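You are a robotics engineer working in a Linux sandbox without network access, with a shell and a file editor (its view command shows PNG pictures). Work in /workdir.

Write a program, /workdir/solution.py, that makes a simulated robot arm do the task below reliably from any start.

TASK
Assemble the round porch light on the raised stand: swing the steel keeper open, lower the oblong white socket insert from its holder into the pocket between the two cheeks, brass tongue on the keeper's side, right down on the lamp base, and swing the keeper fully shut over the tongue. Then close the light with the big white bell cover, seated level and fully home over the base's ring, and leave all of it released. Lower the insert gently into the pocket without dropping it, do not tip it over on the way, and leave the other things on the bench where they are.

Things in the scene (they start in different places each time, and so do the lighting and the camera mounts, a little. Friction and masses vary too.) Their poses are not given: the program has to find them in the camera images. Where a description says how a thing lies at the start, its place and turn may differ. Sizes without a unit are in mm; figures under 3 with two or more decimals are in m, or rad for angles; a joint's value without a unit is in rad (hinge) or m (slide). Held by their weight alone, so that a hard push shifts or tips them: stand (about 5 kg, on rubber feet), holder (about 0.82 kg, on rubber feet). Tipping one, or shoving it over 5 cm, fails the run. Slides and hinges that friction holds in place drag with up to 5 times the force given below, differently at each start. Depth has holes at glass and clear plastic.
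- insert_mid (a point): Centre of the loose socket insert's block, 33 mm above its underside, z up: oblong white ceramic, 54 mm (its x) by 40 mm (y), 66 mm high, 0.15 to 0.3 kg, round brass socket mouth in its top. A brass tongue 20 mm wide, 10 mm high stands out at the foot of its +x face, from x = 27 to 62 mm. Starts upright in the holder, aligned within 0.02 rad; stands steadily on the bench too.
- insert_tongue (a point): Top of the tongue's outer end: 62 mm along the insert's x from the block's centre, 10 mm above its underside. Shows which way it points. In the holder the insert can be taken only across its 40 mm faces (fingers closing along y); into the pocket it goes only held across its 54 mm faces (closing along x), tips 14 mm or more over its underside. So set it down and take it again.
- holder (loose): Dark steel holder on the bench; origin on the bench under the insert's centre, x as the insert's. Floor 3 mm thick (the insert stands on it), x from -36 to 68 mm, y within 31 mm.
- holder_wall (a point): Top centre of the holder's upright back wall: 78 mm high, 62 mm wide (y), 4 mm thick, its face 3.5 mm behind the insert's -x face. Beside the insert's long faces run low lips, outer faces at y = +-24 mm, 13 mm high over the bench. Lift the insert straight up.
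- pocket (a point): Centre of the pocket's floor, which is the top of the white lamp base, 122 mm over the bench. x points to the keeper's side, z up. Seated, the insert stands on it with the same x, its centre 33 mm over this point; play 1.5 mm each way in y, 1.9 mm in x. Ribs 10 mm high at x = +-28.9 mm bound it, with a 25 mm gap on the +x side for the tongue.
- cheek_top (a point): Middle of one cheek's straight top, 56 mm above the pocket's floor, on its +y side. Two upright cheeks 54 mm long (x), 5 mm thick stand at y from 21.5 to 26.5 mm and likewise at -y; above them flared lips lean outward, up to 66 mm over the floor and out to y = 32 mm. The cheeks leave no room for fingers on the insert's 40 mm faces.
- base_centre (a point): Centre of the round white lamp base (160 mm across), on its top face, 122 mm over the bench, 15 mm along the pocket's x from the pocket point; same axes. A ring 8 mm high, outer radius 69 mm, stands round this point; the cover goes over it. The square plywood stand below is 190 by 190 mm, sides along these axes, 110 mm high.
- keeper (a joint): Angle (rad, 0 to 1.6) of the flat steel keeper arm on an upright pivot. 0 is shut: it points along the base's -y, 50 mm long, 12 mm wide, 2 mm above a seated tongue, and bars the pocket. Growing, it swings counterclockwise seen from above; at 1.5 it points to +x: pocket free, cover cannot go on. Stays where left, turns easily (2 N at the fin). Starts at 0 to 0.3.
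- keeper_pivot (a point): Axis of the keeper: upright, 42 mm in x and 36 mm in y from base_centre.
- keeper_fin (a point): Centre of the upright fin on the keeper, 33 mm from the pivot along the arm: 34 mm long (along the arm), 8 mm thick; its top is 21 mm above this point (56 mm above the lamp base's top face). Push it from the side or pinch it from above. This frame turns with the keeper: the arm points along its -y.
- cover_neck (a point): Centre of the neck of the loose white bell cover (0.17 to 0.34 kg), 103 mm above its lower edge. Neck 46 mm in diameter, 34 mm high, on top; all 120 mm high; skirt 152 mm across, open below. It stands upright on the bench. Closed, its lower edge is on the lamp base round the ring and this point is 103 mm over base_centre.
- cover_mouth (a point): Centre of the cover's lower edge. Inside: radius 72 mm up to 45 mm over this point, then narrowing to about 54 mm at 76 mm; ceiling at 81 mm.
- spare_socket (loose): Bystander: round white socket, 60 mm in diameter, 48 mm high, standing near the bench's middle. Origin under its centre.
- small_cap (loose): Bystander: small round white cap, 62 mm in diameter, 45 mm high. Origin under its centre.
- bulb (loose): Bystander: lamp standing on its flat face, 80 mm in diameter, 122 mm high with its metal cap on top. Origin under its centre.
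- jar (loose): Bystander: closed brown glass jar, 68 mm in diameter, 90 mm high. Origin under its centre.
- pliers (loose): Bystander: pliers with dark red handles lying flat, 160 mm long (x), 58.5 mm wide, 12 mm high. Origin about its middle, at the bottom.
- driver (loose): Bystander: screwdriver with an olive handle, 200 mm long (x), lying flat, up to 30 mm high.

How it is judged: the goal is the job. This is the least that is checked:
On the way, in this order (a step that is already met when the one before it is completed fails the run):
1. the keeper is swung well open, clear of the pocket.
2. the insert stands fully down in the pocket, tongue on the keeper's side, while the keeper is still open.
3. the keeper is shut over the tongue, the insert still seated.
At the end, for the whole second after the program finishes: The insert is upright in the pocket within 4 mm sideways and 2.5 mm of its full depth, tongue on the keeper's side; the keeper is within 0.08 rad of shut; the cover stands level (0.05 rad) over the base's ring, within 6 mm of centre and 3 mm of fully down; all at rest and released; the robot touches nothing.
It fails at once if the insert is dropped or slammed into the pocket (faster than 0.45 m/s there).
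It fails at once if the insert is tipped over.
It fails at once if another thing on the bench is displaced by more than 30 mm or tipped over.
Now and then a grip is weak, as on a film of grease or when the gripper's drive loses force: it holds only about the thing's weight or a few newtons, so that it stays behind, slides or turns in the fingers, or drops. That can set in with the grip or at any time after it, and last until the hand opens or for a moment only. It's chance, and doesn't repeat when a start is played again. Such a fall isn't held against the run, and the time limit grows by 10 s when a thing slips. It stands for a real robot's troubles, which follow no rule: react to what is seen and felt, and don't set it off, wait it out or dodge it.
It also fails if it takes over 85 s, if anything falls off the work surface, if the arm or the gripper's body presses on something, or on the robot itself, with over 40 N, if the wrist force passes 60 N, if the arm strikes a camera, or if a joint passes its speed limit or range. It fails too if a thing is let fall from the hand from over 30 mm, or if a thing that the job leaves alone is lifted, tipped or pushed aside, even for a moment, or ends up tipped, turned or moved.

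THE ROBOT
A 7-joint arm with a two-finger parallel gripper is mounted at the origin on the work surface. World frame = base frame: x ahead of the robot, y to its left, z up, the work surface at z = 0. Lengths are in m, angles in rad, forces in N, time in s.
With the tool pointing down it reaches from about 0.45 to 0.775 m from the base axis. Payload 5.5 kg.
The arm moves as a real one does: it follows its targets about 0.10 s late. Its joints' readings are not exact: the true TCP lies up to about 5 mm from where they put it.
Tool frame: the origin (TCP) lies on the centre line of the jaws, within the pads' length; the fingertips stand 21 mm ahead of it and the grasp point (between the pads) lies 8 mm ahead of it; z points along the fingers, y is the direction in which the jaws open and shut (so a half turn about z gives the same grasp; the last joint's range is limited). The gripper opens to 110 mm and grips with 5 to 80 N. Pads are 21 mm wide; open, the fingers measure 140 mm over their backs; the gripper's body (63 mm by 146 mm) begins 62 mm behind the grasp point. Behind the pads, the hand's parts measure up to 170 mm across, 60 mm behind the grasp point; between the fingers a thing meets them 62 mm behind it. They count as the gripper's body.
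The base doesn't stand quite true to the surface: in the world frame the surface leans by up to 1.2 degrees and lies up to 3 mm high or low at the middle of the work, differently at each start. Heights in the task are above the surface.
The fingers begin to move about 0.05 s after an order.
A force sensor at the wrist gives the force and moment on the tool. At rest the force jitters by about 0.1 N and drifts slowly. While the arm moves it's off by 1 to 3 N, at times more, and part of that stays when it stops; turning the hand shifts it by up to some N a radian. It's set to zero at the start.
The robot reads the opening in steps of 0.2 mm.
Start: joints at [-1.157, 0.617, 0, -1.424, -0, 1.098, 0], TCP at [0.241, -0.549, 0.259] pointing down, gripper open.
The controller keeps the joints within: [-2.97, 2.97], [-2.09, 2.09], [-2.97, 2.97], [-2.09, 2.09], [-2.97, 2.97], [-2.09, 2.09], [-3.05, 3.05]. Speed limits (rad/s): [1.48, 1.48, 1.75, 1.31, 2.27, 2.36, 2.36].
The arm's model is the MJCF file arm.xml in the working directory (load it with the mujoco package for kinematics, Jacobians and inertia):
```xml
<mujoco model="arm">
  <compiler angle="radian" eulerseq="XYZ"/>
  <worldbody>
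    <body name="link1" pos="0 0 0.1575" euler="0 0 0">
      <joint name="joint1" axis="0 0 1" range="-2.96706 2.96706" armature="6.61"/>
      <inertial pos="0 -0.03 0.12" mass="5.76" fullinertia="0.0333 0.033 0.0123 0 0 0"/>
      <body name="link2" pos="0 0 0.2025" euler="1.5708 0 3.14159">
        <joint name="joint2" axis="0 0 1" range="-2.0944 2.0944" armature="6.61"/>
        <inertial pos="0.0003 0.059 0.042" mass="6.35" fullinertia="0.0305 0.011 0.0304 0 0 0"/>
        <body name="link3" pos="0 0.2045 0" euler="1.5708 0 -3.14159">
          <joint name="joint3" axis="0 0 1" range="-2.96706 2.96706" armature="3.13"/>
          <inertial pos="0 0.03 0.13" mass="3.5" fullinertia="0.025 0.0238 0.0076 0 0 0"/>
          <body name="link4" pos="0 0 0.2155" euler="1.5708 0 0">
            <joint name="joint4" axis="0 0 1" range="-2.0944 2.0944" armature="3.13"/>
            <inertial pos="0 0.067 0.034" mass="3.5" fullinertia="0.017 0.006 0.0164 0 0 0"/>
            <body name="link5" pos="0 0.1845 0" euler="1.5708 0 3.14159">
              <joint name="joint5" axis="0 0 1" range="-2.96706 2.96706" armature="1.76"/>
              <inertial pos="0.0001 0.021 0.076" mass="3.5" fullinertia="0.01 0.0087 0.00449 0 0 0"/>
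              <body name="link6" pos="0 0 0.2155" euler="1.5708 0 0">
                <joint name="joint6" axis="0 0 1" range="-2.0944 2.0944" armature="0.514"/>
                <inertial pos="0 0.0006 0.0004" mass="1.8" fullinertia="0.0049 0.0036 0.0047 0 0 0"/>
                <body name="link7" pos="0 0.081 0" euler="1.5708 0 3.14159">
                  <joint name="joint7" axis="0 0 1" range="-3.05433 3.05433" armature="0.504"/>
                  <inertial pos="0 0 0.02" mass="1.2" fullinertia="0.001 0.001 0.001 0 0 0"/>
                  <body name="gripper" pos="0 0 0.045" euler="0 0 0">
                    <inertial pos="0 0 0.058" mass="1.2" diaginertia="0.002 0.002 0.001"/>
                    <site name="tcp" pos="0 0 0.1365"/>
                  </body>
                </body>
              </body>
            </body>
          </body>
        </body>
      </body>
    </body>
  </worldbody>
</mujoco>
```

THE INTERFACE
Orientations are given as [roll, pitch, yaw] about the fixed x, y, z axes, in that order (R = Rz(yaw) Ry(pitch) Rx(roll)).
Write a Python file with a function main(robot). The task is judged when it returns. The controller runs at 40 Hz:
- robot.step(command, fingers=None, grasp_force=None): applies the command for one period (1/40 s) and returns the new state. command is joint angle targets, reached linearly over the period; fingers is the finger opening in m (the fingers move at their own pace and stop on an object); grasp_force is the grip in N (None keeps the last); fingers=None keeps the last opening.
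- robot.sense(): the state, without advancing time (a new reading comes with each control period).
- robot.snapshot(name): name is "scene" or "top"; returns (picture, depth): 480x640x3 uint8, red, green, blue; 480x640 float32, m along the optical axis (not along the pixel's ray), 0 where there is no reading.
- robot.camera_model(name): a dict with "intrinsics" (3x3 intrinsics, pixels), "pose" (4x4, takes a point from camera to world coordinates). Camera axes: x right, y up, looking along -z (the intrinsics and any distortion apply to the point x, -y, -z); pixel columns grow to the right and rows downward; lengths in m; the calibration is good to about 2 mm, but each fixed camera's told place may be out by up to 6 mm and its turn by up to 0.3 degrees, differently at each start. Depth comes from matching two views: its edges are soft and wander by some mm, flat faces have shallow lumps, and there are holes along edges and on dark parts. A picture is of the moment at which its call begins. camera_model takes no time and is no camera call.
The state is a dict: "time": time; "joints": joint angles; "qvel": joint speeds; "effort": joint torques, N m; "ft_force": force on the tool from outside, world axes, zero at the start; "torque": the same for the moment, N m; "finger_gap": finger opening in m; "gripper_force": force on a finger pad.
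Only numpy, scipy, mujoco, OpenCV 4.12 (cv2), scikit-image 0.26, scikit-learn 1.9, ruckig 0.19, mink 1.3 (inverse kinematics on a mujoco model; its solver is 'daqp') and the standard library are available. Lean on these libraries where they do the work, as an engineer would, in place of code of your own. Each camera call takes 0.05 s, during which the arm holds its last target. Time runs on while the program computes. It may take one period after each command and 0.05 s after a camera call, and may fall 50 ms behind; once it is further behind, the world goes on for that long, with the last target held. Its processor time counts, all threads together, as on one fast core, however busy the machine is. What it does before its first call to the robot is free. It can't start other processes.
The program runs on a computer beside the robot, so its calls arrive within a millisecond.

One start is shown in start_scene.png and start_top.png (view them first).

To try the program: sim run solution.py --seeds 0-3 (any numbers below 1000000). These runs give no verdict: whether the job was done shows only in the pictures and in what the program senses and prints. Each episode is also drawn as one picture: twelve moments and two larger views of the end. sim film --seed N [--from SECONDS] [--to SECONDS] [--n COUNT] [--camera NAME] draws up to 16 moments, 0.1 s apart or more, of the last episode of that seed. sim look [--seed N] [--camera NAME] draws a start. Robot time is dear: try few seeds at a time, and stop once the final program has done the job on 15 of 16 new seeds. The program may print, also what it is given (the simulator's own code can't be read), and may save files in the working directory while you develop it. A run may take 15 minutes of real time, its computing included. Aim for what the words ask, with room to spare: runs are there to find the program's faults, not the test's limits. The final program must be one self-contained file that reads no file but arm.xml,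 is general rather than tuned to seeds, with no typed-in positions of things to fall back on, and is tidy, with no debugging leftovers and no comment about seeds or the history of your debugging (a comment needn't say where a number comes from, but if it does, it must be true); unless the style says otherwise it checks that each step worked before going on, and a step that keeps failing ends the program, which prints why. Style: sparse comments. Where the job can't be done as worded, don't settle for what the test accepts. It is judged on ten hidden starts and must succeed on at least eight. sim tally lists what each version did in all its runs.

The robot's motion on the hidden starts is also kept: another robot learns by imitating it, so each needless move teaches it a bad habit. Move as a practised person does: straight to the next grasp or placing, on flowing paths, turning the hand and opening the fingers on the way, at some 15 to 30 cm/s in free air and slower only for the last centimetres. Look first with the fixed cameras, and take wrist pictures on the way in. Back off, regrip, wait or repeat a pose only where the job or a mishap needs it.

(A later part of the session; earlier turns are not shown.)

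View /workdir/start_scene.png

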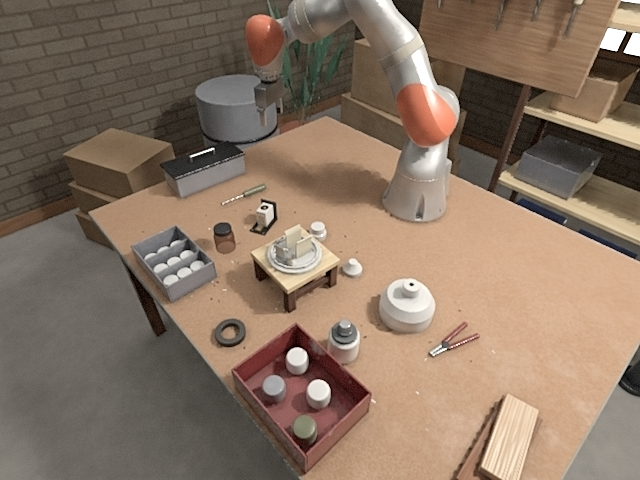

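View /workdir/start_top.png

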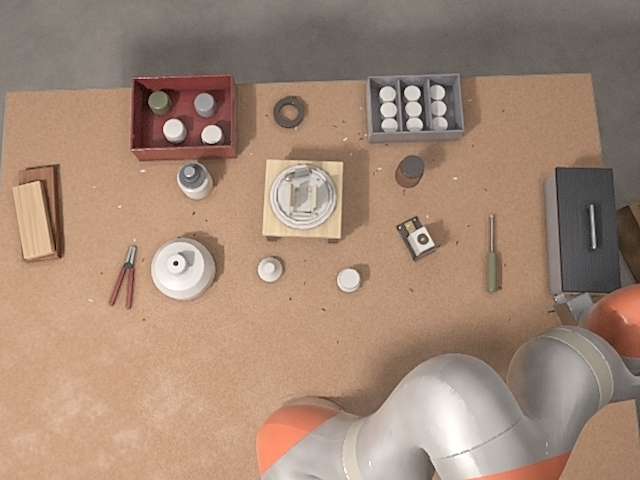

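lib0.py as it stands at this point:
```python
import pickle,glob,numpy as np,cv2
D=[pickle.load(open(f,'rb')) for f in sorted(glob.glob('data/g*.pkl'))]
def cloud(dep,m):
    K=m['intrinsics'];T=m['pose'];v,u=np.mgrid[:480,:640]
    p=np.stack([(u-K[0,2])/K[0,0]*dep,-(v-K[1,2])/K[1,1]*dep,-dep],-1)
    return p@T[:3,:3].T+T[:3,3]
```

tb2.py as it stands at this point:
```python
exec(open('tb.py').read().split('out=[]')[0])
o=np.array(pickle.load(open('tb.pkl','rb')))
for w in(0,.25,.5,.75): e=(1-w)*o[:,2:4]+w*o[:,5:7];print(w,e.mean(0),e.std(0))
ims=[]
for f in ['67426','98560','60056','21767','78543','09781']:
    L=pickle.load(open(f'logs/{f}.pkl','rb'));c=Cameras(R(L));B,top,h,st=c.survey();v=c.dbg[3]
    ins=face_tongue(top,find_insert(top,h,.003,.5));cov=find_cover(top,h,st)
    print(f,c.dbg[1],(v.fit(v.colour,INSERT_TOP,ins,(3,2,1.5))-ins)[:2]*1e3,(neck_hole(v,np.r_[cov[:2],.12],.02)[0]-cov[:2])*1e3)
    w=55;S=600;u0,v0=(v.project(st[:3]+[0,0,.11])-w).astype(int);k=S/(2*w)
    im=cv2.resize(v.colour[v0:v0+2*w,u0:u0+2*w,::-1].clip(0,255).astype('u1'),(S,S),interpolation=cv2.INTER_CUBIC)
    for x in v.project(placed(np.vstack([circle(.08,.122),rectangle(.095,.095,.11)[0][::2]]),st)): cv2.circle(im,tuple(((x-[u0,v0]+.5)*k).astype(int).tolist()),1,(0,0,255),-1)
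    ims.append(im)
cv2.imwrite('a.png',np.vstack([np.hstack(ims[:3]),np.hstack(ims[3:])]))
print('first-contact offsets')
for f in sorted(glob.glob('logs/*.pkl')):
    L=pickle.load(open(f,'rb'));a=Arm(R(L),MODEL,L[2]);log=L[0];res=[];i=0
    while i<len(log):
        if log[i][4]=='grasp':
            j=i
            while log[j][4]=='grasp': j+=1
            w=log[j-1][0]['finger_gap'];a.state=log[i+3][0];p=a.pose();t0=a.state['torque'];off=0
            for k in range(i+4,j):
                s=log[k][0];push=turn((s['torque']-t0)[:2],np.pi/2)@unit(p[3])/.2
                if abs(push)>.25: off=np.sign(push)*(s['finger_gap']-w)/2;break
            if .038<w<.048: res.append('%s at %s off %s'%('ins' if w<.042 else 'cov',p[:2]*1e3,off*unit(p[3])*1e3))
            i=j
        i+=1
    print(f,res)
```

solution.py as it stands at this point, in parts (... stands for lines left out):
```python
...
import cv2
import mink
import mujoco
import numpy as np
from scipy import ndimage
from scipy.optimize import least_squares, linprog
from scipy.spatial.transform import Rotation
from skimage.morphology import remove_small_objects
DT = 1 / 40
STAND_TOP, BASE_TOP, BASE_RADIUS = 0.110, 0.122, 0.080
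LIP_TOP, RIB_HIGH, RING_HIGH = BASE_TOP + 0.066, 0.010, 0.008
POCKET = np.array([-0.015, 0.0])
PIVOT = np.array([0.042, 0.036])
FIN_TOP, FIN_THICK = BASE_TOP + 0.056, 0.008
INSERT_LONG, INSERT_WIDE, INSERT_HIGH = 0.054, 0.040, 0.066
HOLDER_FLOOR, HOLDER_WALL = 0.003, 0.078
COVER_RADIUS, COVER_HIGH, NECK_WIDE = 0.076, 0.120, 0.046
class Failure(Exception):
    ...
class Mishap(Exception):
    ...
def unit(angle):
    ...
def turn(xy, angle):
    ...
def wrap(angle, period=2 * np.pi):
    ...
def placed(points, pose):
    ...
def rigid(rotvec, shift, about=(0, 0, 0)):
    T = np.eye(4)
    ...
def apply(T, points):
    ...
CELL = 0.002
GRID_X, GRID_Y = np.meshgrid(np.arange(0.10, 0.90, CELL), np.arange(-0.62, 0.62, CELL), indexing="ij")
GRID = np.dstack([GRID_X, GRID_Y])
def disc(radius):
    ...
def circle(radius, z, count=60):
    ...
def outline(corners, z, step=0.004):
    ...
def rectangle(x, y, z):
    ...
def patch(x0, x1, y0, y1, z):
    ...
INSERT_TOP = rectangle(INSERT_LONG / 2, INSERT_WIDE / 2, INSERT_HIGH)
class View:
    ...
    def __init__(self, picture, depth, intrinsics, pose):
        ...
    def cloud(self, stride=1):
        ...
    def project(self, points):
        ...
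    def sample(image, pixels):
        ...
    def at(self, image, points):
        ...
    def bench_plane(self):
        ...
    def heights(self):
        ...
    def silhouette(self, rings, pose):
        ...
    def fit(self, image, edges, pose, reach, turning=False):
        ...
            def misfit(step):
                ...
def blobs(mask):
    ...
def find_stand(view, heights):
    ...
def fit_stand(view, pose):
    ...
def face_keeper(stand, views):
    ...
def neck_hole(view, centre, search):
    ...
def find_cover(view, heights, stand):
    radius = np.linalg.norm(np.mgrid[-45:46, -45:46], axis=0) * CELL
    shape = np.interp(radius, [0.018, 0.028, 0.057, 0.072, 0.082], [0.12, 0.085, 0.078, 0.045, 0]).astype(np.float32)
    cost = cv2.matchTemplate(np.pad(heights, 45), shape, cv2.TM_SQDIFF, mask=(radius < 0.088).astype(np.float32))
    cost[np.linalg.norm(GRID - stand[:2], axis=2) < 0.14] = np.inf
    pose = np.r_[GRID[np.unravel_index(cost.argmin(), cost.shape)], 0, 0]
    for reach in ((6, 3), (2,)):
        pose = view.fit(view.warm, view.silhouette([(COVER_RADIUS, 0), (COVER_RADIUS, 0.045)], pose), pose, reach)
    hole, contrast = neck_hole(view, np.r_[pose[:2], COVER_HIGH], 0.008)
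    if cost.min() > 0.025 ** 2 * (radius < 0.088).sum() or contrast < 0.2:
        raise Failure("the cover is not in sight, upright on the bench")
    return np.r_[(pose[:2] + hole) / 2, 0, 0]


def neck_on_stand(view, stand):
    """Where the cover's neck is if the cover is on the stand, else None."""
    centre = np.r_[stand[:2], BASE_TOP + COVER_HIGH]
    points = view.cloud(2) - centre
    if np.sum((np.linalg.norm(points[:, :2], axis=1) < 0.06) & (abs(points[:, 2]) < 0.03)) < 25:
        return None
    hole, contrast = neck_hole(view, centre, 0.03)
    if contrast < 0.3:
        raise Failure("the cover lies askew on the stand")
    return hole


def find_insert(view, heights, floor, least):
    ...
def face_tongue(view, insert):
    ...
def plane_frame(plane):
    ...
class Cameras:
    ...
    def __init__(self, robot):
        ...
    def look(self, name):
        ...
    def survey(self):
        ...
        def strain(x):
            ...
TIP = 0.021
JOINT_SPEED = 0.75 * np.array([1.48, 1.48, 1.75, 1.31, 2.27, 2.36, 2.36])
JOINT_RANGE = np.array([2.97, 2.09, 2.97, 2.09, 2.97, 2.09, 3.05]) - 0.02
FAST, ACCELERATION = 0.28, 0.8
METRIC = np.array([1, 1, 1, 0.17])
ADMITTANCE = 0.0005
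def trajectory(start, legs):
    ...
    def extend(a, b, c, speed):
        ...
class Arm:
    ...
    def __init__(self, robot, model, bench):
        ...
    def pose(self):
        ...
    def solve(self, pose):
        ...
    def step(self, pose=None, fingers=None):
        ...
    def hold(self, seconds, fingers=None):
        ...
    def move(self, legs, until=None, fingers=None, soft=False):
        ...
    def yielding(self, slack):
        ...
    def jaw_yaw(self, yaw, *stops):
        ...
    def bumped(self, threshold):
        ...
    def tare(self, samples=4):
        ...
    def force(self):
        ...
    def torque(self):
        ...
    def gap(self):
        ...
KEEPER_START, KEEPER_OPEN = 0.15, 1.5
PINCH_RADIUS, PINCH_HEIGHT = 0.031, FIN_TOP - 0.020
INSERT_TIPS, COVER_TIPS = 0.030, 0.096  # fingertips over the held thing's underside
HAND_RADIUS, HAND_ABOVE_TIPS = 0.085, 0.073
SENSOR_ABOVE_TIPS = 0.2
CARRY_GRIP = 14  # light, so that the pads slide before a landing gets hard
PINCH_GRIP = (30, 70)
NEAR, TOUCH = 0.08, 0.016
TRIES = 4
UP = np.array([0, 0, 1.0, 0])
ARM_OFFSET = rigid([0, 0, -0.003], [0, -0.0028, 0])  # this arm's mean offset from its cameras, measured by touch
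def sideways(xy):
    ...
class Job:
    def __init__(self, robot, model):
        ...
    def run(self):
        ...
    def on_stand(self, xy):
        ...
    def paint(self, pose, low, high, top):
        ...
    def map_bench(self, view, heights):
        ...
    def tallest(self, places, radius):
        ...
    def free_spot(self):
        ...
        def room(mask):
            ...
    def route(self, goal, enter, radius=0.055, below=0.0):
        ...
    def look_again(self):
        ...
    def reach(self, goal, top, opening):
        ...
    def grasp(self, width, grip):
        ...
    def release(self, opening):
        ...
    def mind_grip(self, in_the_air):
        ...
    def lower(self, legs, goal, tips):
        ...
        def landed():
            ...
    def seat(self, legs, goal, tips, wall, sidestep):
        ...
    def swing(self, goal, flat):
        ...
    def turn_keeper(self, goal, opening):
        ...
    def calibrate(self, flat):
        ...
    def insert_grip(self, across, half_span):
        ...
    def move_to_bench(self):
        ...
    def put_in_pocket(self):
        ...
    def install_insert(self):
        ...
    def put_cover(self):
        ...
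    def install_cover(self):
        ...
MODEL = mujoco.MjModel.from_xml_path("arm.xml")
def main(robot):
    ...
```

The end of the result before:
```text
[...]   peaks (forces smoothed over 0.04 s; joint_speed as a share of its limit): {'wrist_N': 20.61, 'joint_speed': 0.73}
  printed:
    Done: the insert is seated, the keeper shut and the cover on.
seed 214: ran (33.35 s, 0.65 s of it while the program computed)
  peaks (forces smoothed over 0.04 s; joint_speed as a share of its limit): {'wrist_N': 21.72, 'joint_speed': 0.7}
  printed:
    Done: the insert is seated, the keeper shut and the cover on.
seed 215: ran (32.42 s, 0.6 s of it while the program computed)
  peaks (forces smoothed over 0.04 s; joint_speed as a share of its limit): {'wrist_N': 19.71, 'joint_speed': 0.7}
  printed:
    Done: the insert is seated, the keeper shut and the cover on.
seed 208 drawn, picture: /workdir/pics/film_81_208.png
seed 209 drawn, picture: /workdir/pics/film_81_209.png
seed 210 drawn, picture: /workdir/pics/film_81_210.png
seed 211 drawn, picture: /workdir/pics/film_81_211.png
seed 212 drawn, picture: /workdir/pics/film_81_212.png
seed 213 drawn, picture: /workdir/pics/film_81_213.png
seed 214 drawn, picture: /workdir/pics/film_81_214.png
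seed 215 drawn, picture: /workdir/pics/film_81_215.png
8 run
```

```bash
cd /workdir; python - <<'E'
import cv2,glob,numpy as np
fs=sorted(glob.glob('pics/film_*_2[01][0-9].png'),key=lambda f:f[-7:]);ims=[]
for f in fs:
    c=cv2.resize(cv2.imread(f)[830:1010,770:970],(480,432),interpolation=cv2.INTER_CUBIC);cv2.putText(c,f[-7:-4],(5,25),0,.8,(0,255,255),2);ims.append(c)
cv2.imwrite('a.png',np.vstack([np.hstack(ims[i:i+4]) for i in range(0,16,4)]))
E
sim film --seed 213 --from 22 --to 29 --n 4 --camera top; sim tally | tail -8
```

View /workdir/a.png

```text
picture: /workdir/pics/part_1_213.png
version 6, x_rib.py: 1 runs, on seeds 6; peak wrist force 24 N, highest fall 0 mm, largest shift of a thing to be left alone 1 mm
version 7, x_stay.py: 1 runs, on seeds 7; peak wrist force 19 N, highest fall 0 mm, largest shift of a thing to be left alone 0 mm
version 8, x_slide.py: 1 runs, on seeds 8; peak wrist force 23 N, highest fall 0 mm, largest shift of a thing to be left alone 0 mm
version 9, x_ring.py: 1 runs, on seeds 9; peak wrist force 21 N, highest fall 2 mm, largest shift of a thing to be left alone 0 mm
version 10, x.py: 6 runs, on seeds 10-15; peak wrist force 21 N, highest fall 0 mm, largest shift of a thing to be left alone 1 mm
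version 11, x.py: 6 runs, on seeds 11,14,16-19; peak wrist force 22 N, highest fall 0 mm, largest shift of a thing to be left alone 1 mm
version 12, x.py: 4 runs, on seeds 11,14,20-21; peak wrist force 22 N, highest fall 0 mm, largest shift of a thing to be left alone 0 mm
version 13, solution.py as it stands: 16 runs, on seeds 200-215; peak wrist force 24 N, highest fall 0 mm, largest shift of a thing to be left alone 1 mm
```

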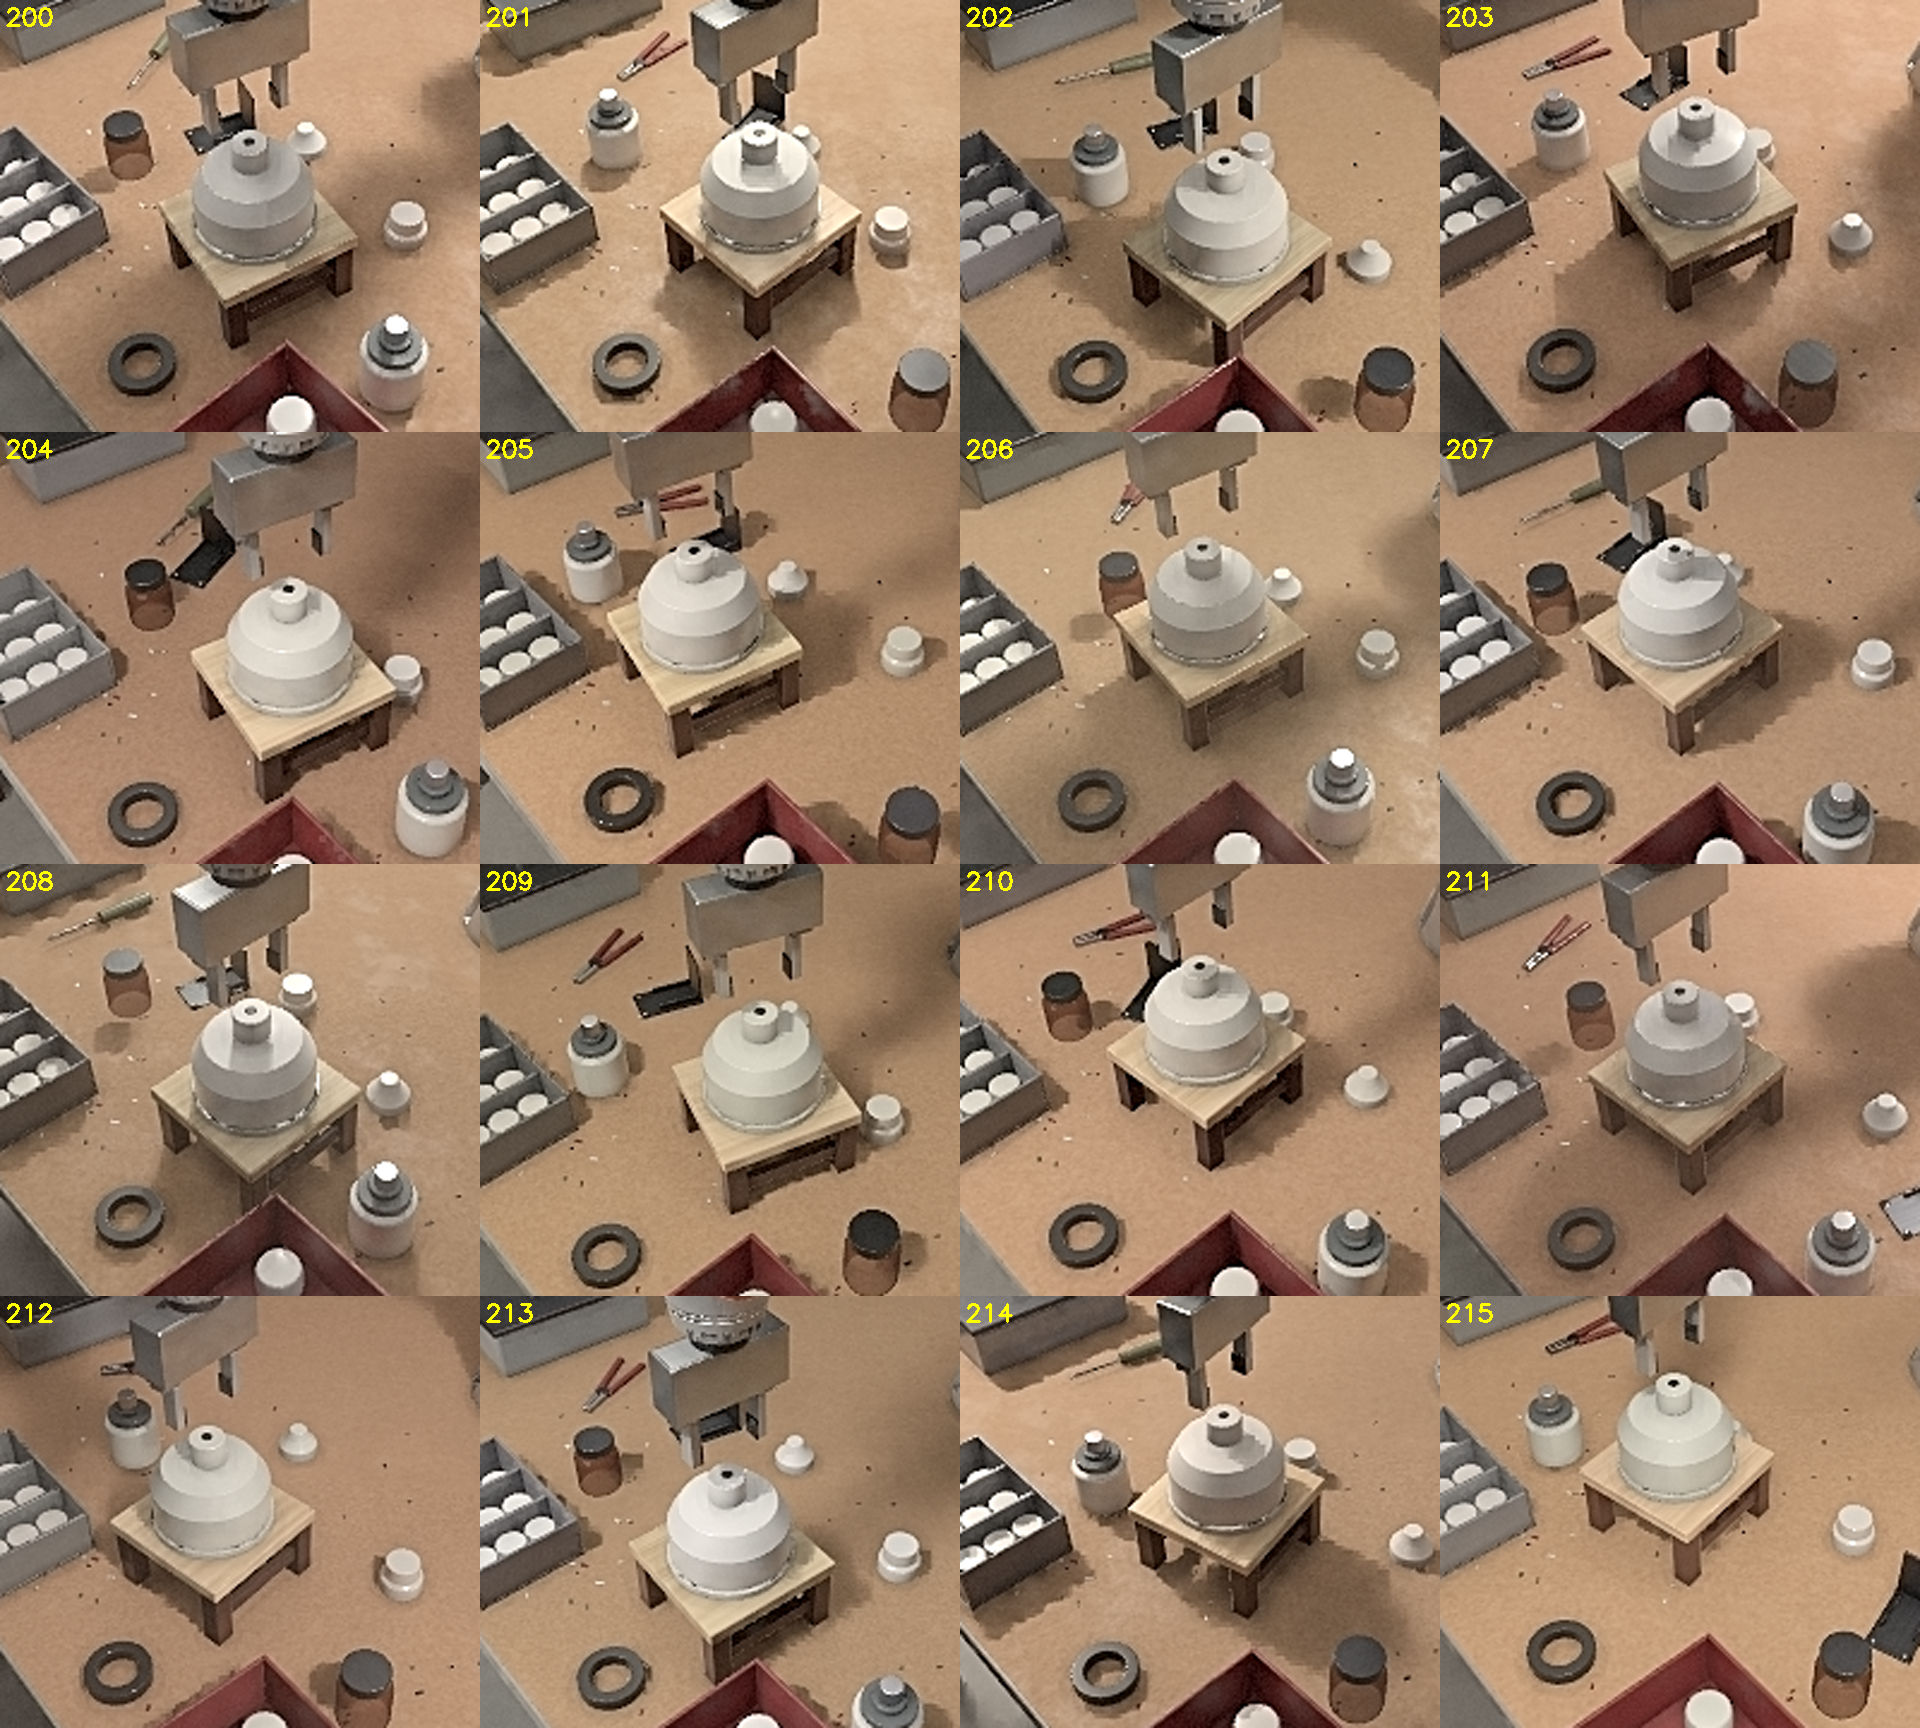

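```bash
cd /workdir; sim tally | head -6; python - <<'E'
s=open('p_vis.py').read()
a=s.index("    if cost.min() > 0.025 ** 2");b=s.index("def neck_on_stand")
s=s[:a]+'''    misfit, seen = np.sqrt(cost.min() / (radius < 0.088).sum()), contrast > 0.2
    # Glare can wash the hole out; then the shape has to fit the better.
    if misfit > (0.025 if seen else 0.018):
        raise Failure("the cover is not in sight, upright on the bench")
    return np.r_[(pose[:2] + hole) / 2, 0, 0] if seen else pose


'''+s[b:]
open('p_vis.py','w').write(s)
E
cp solution.py old_solution.py; sh mk.sh
cat > tg.py <<'E'
import solution as S, old_solution as O, numpy as np, cv2
from lib0 import D
class R:
    def __init__(s,d,im=None): s.d=d;s.im=im
    def camera_model(s,n): return s.d[n+'_m']
    def snapshot(s,n): return (s.im,s.d[n][0][1]) if n=='top' and s.im is not None else s.d[n][0]
    def sense(s): return s.d['s']
E=[];of=0
for d in D:
    j=S.Job(R(d),S.MODEL);o=O.Job(R(d),O.MODEL);assert np.allclose(j.cover,o.cover)
    v=j.cameras.look('top');im=d['top'][0][0].astype(float);y,x=np.mgrid[:480,:640]
    for p,r,k in((j.cover[:3]+[0,0,.12],4,.9),(j.insert[:3]+[0,0,.066],7,.7)):
        u=v.project(p);rr=np.hypot(x-u[0],y-u[1]);w=np.percentile(im[rr<r+2],90,axis=0);im[rr<r]+=k*(w-im[rr<r])
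    im=im.clip(0,255).astype('u1')
    try: O.Job(R(d,im),O.MODEL)
    except O.Failure: of+=1
    try: g=S.Job(R(d,im),S.MODEL);E.append([np.linalg.norm(g.cover-j.cover)*1e3,np.linalg.norm((g.insert-j.insert)[:2])*1e3,abs(S.wrap(g.insert[3]-j.insert[3]))])
    except S.Failure as e: print(e)
print('old failures',of,'new ok',len(E),np.max(E,0),np.sort(np.array(E)[:,1])[-5:])
E
OMP_NUM_THREADS=1 python tg.py
```

View /workdir/pics/part_1_213.png

```text
versions 1-1: 1 runs
version 2, grab.py: 35 runs, on seeds 1-11,100-123; peak wrist force 0 N, highest fall 0 mm, largest shift of a thing to be left alone 0 mm
version 3, x.py: 1 runs, on seeds 0; peak wrist force 60 N, highest fall 0 mm, largest shift of a thing to be left alone 0 mm
version 4, x.py: 2 runs, on seeds 0-1; peak wrist force 32 N, highest fall 1 mm, largest shift of a thing to be left alone 0 mm
version 5, x.py: 6 runs, on seeds 0-5; peak wrist force 22 N, highest fall 0 mm, largest shift of a thing to be left alone 0 mm
version 6, x_rib.py: 1 runs, on seeds 6; peak wrist force 24 N, highest fall 0 mm, largest shift of a thing to be left alone 1 mm
old failures 36 new ok 36 [1.11803399 0.25463714 0.00594467] [0.11273134 0.11358741 0.1849355  0.18586365 0.25463714]
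```

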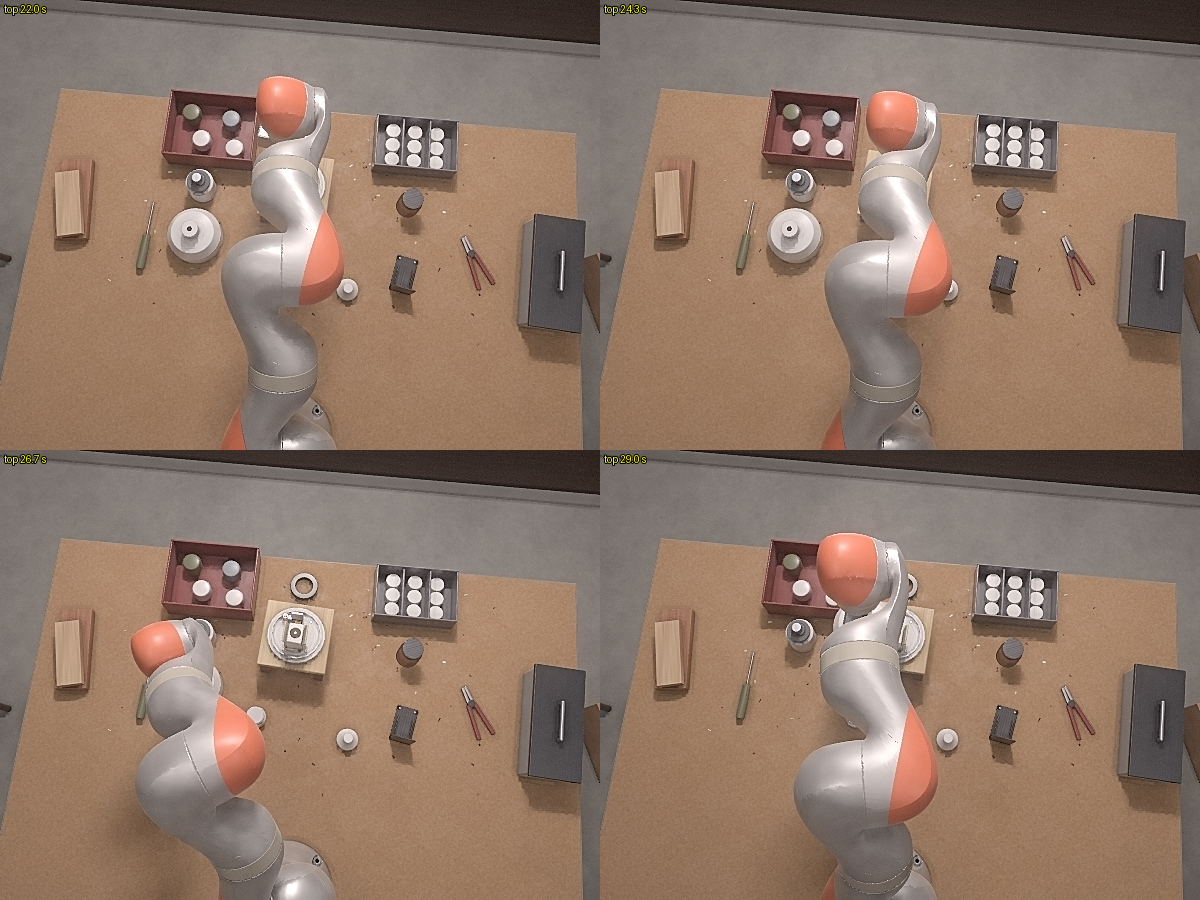

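```bash
cd /workdir; cat > tk.py <<'E'
exec(open('tb.py').read().split('out=[]')[0])
for f in ['36426','92246','66346','56850','98795','97545','09781','21437']:
    L=pickle.load(open(f'logs/{f}.pkl','rb'));log=L[0];a=Arm(R(L),MODEL,L[2])
    T=np.array([s[0]['torque'] for s in log]);j=np.linalg.norm(T[1:]-T[:-1],axis=1);ev=[];last=-9
    for k in np.where(j>.11)[0]+1:
        s=log[k];t=s[0]['time']
        if t-last>.6: a.state=s[0];ev.append('%.1f %s z%.0f g%.0f %.2f'%(t,s[4],a.pose()[2]*1e3,s[0]['finger_gap']*1e3,j[k-1]))
        last=t
    print(f,*ev,sep=' | ')
    i=[k for k,s in enumerate(log) if s[4]=='grasp' and 8<s[0]['time']<12.5]
    print('   peak side push at the holder %.1f N'%(np.linalg.norm(T[i[3]:i[-1]+6,:2]-T[i[3],:2],axis=1).max()/.2))
E
python tk.py; sim run solution.py --seeds 300-307 | grep -v drawn
```

```text
36426 | 4.3 grasp z158 g13 0.49 | 6.5 releas z158 g11 0.51 | 10.1 grasp z33 g43 0.37 | 13.3 lower z29 g40 0.86 | 15.6 grasp z29 g56 0.36 | 19.5 lower z152 g54 0.64 | 22.3 grasp z158 g8 0.70 | 24.4 swing z158 g8 0.13 | 27.8 grasp z96 g46 0.29 | 31.9 lower z219 g46 0.13
   peak side push at the holder 7.0 N
92246 | 4.3 grasp z158 g13 0.34 | 6.5 releas z158 g11 0.39 | 12.9 lower z30 g40 0.21 | 15.2 grasp z30 g56 0.28 | 19.2 lower z152 g54 1.17 | 21.9 grasp z158 g8 0.31 | 24.0 swing z158 g8 0.24 | 27.3 grasp z96 g46 0.14 | 31.3 lower z219 g46 0.65
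   peak side push at the holder 0.2 N
66346 | 0.7 reach z248 g110 0.15 | 4.5 grasp z158 g11 1.48 | 6.7 releas z158 g11 0.46 | 10.5 grasp z33 g43 0.30 | 13.2 lower z29 g40 0.27 | 15.5 grasp z29 g54 0.16 | 19.4 lower z151 g54 0.96 | 22.1 grasp z158 g8 0.29 | 24.2 swing z158 g8 0.27 | 27.3 grasp z96 g48 0.48 | 30.9 lower z225 g46 0.43
   peak side push at the holder 9.6 N
56850 | 0.7 reach z249 g110 0.11 | 4.3 grasp z158 g13 0.56 | 6.5 releas z158 g11 0.24 | 12.6 lower z29 g40 0.30 | 14.8 grasp z29 g56 0.21 | 18.8 lower z152 g54 0.65 | 23.6 swing z158 g8 0.35 | 26.8 grasp z96 g48 0.45 | 30.8 lower z218 g46 0.60
   peak side push at the holder 0.2 N
98795 | 0.7 reach z233 g110 0.14 | 4.2 grasp z158 g16 0.86 | 7.1 releas z158 g12 0.27 | 11.7 grasp z33 g45 0.48 | 14.7 lower z29 g40 1.29 | 16.9 grasp z29 g58 0.48 | 20.3 lower z162 g54 0.50 | 21.9 lower z152 g54 0.14 | 24.7 grasp z158 g8 0.39 | 27.6 releas z158 g12 0.35 | 31.9 grasp z96 g46 0.21 | 35.4 lower z226 g46 0.33 | 36.5 lower z226 g46 0.12
   peak side push at the holder 14.3 N
97545 | 4.6 grasp z158 g20 0.45 | 6.8 releas z158 g11 0.60 | 10.6 grasp z33 g45 0.25 | 13.9 lower z29 g40 1.07 | 16.2 grasp z29 g56 0.43 | 20.3 lower z151 g54 0.28 | 23.4 grasp z158 g8 0.28 | 25.5 swing z158 g8 0.34 | 28.9 grasp z96 g46 0.16 | 32.5 lower z225 g46 0.11
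   peak side push at the holder 10.2 N
09781 | 4.1 grasp z158 g10 0.81 | 6.8 releas z158 g11 0.25 | 10.2 grasp z33 g41 0.11 | 13.0 lower z30 g40 1.28 | 15.2 grasp z30 g54 0.14 | 18.9 lower z151 g54 1.37 | 21.6 grasp z158 g8 0.19 | 23.7 swing z158 g8 0.31 | 26.7 grasp z96 g48 0.40 | 30.5 lower z220 g46 0.16
   peak side push at the holder 0.5 N
21437 | 4.4 grasp z158 g9 1.68 | 6.7 releas z158 g11 0.33 | 10.4 grasp z33 g40 0.35 | 13.1 lower z29 g40 1.25 | 15.4 grasp z29 g54 0.14 | 19.5 lower z153 g54 0.63 | 22.2 grasp z158 g8 0.35 | 24.3 swing z158 g8 0.18 | 27.3 grasp z96 g46 0.30 | 30.9 lower z218 g46 0.69
   peak side push at the holder 1.8 N
seed 300: ran (33.48 s, 0.56 s of it while the program computed)
  peaks (forces smoothed over 0.04 s; joint_speed as a share of its limit): {'wrist_N': 18.62, 'joint_speed': 0.7}
  printed:
    Done: the insert is seated, the keeper shut and the cover on.
seed 301: ran (34.25 s, 0.42 s of it while the program computed)
  peaks (forces smoothed over 0.04 s; joint_speed as a share of its limit): {'wrist_N': 19.85, 'joint_speed': 0.74}
  printed:
    Done: the insert is seated, the keeper shut and the cover on.
seed 302: ran (33.99 s, 0.54 s of it while the program computed)
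  peaks (forces smoothed over 0.04 s; joint_speed as a share of its limit): {'wrist_N': 19.6, 'joint_speed': 0.7}
  printed:
    Done: the insert is seated, the keeper shut and the cover on.
seed 303: ran (35.87 s, 0.57 s of it while the program computed)
  peaks (forces smoothed over 0.04 s; joint_speed as a share of its limit): {'wrist_N': 20.17, 'joint_speed': 0.7}
  printed:
    Cover: it was not felt to go home
    Done: the insert is seated, the keeper shut and the cover on.
seed 304: ran (33.67 s, 0.42 s of it while the program computed)
  peaks (forces smoothed over 0.04 s; joint_speed as a share of its limit): {'wrist_N': 21.96, 'joint_speed': 0.7}
  printed:
    Done: the insert is seated, the keeper shut and the cover on.
seed 305: ran (33.0 s, 0.57 s of it while the program computed)
  peaks (forces smoothed over 0.04 s; joint_speed as a share of its limit): {'wrist_N': 20.61, 'joint_speed': 0.7}
  printed:
    Done: the insert is seated, the keeper shut and the cover on.
seed 306: ran (32.72 s, 0.24 s of it while the program computed)
  peaks (forces smoothed over 0.04 s; joint_speed as a share of its limit): {'wrist_N': 23.7, 'joint_speed': 0.7}
  printed:
    Done: the insert is seated, the keeper shut and the cover on.
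seed 307: ran (33.14 s, 0.59 s of it while the program computed)
  peaks (forces smoothed over 0.04 s; joint_speed as a share of its limit): {'wrist_N': 21.46, 'joint_speed': 0.69}
  printed:
    Done: the insert is seated, the keeper shut and the cover on.
8 run
```

```bash
cd /workdir; sim run solution.py --seeds 308-315 | grep -v drawn; sim tally | tail -2; python - <<'E'
import cv2,glob,numpy as np
fs=sorted(glob.glob('pics/film_*_3[01][0-9].png'),key=lambda f:f[-7:]);ims=[]
for f in fs:
    c=cv2.resize(cv2.imread(f)[830:1010,770:970],(480,432),interpolation=cv2.INTER_CUBIC);cv2.putText(c,f[-7:-4],(5,25),0,.8,(0,255,255),2);ims.append(c)
cv2.imwrite('a.png',np.vstack([np.hstack(ims[i:i+4]) for i in range(0,16,4)]))
E
grep -n -i -e dbg -e seed -e pickle solution.py; wc -l solution.py
```

View /workdir/a.png

```text
seed 308: ran (34.48 s, 0.46 s of it while the program computed)
  peaks (forces smoothed over 0.04 s; joint_speed as a share of its limit): {'wrist_N': 22.1, 'joint_speed': 0.7}
  printed:
    Done: the insert is seated, the keeper shut and the cover on.
seed 309: ran (34.51 s, 0.41 s of it while the program computed)
  peaks (forces smoothed over 0.04 s; joint_speed as a share of its limit): {'wrist_N': 21.84, 'joint_speed': 0.7}
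  printed:
    Done: the insert is seated, the keeper shut and the cover on.
seed 310: ran (39.6 s, 0.68 s of it while the program computed)
  peaks (forces smoothed over 0.04 s; joint_speed as a share of its limit): {'wrist_N': 22.91, 'joint_speed': 0.7}
  printed:
    Cover: it slipped from the fingers
    Done: the insert is seated, the keeper shut and the cover on.
seed 311: ran (33.92 s, 0.52 s of it while the program computed)
  peaks (forces smoothed over 0.04 s; joint_speed as a share of its limit): {'wrist_N': 21.34, 'joint_speed': 0.71}
  printed:
    Done: the insert is seated, the keeper shut and the cover on.
seed 312: ran (33.85 s, 0.42 s of it while the program computed)
  peaks (forces smoothed over 0.04 s; joint_speed as a share of its limit): {'wrist_N': 18.83, 'joint_speed': 0.7}
  printed:
    Done: the insert is seated, the keeper shut and the cover on.
seed 313: ran (33.39 s, 0.62 s of it while the program computed)
  peaks (forces smoothed over 0.04 s; joint_speed as a share of its limit): {'wrist_N': 22.22, 'joint_speed': 0.7}
  printed:
    Done: the insert is seated, the keeper shut and the cover on.
seed 314: ran (33.04 s, 0.44 s of it while the program computed)
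  peaks (forces smoothed over 0.04 s; joint_speed as a share of its limit): {'wrist_N': 22.81, 'joint_speed': 0.7}
  printed:
    Done: the insert is seated, the keeper shut and the cover on.
seed 315: ran (33.34 s, 0.32 s of it while the program computed)
  peaks (forces smoothed over 0.04 s; joint_speed as a share of its limit): {'wrist_N': 16.5, 'joint_speed': 0.7}
  printed:
    Done: the insert is seated, the keeper shut and the cover on.
8 run
version 13, solution.py: 16 runs, on seeds 200-215; peak wrist force 24 N, highest fall 0 mm, largest shift of a thing to be left alone 1 mm
version 14, solution.py as it stands: 16 runs, on seeds 300-315; peak wrist force 24 N, highest fall 0 mm, largest shift of a thing to be left alone 2 mm
865 solution.py
```

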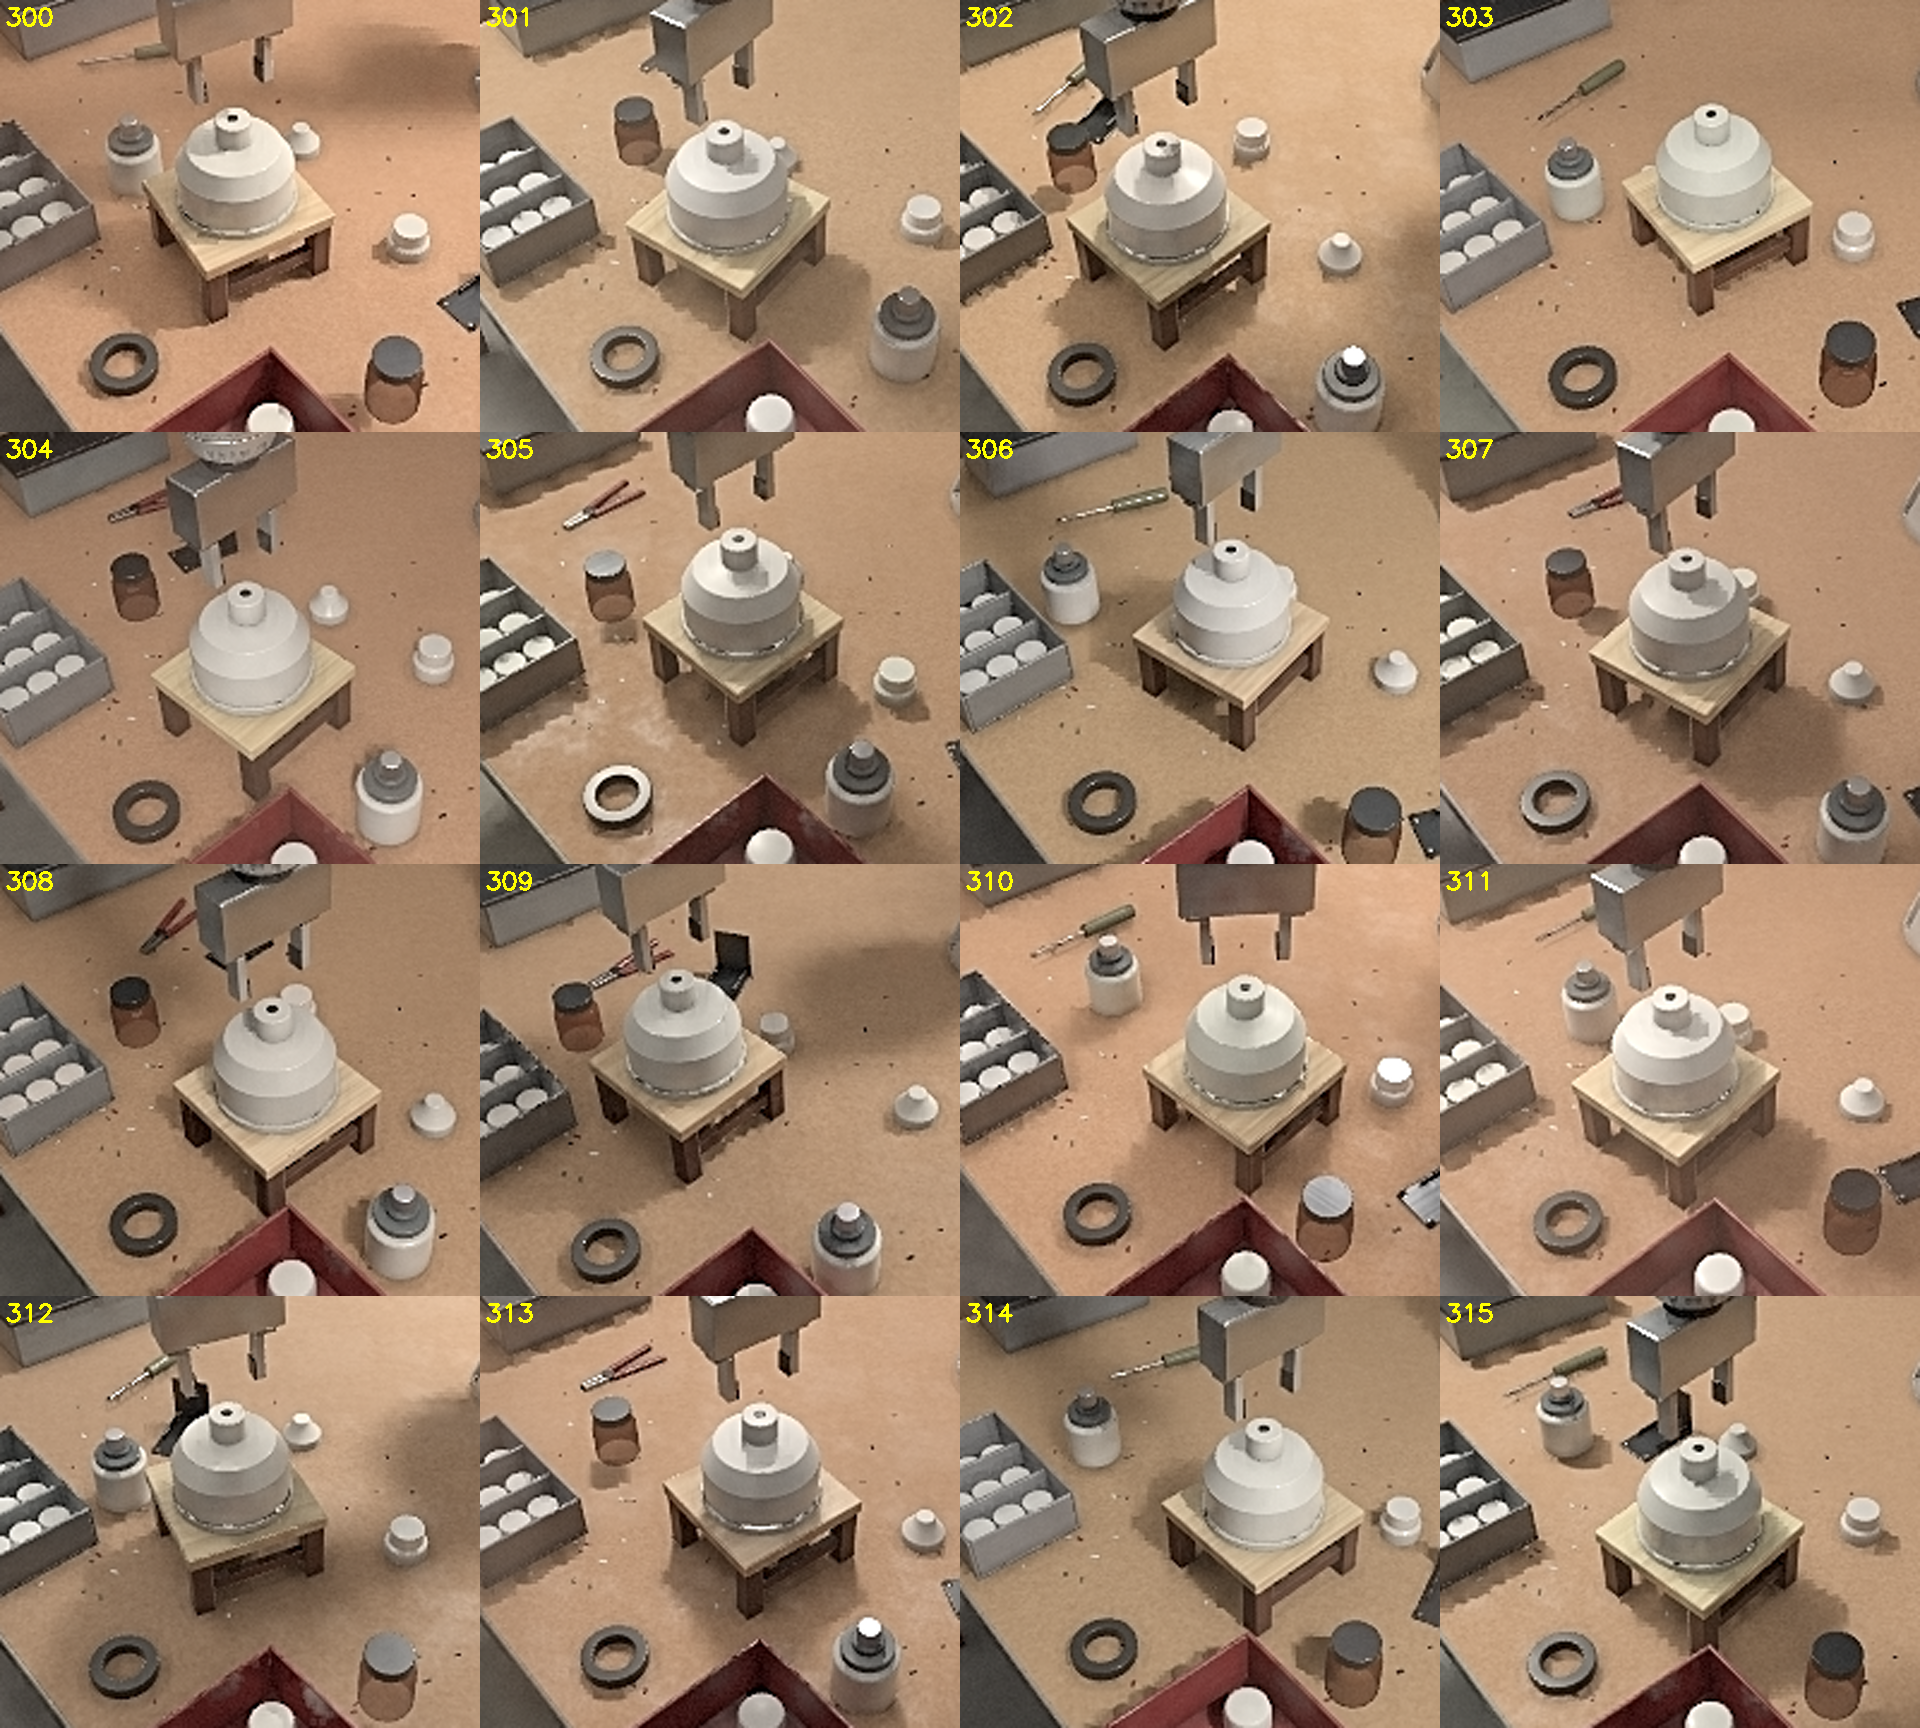

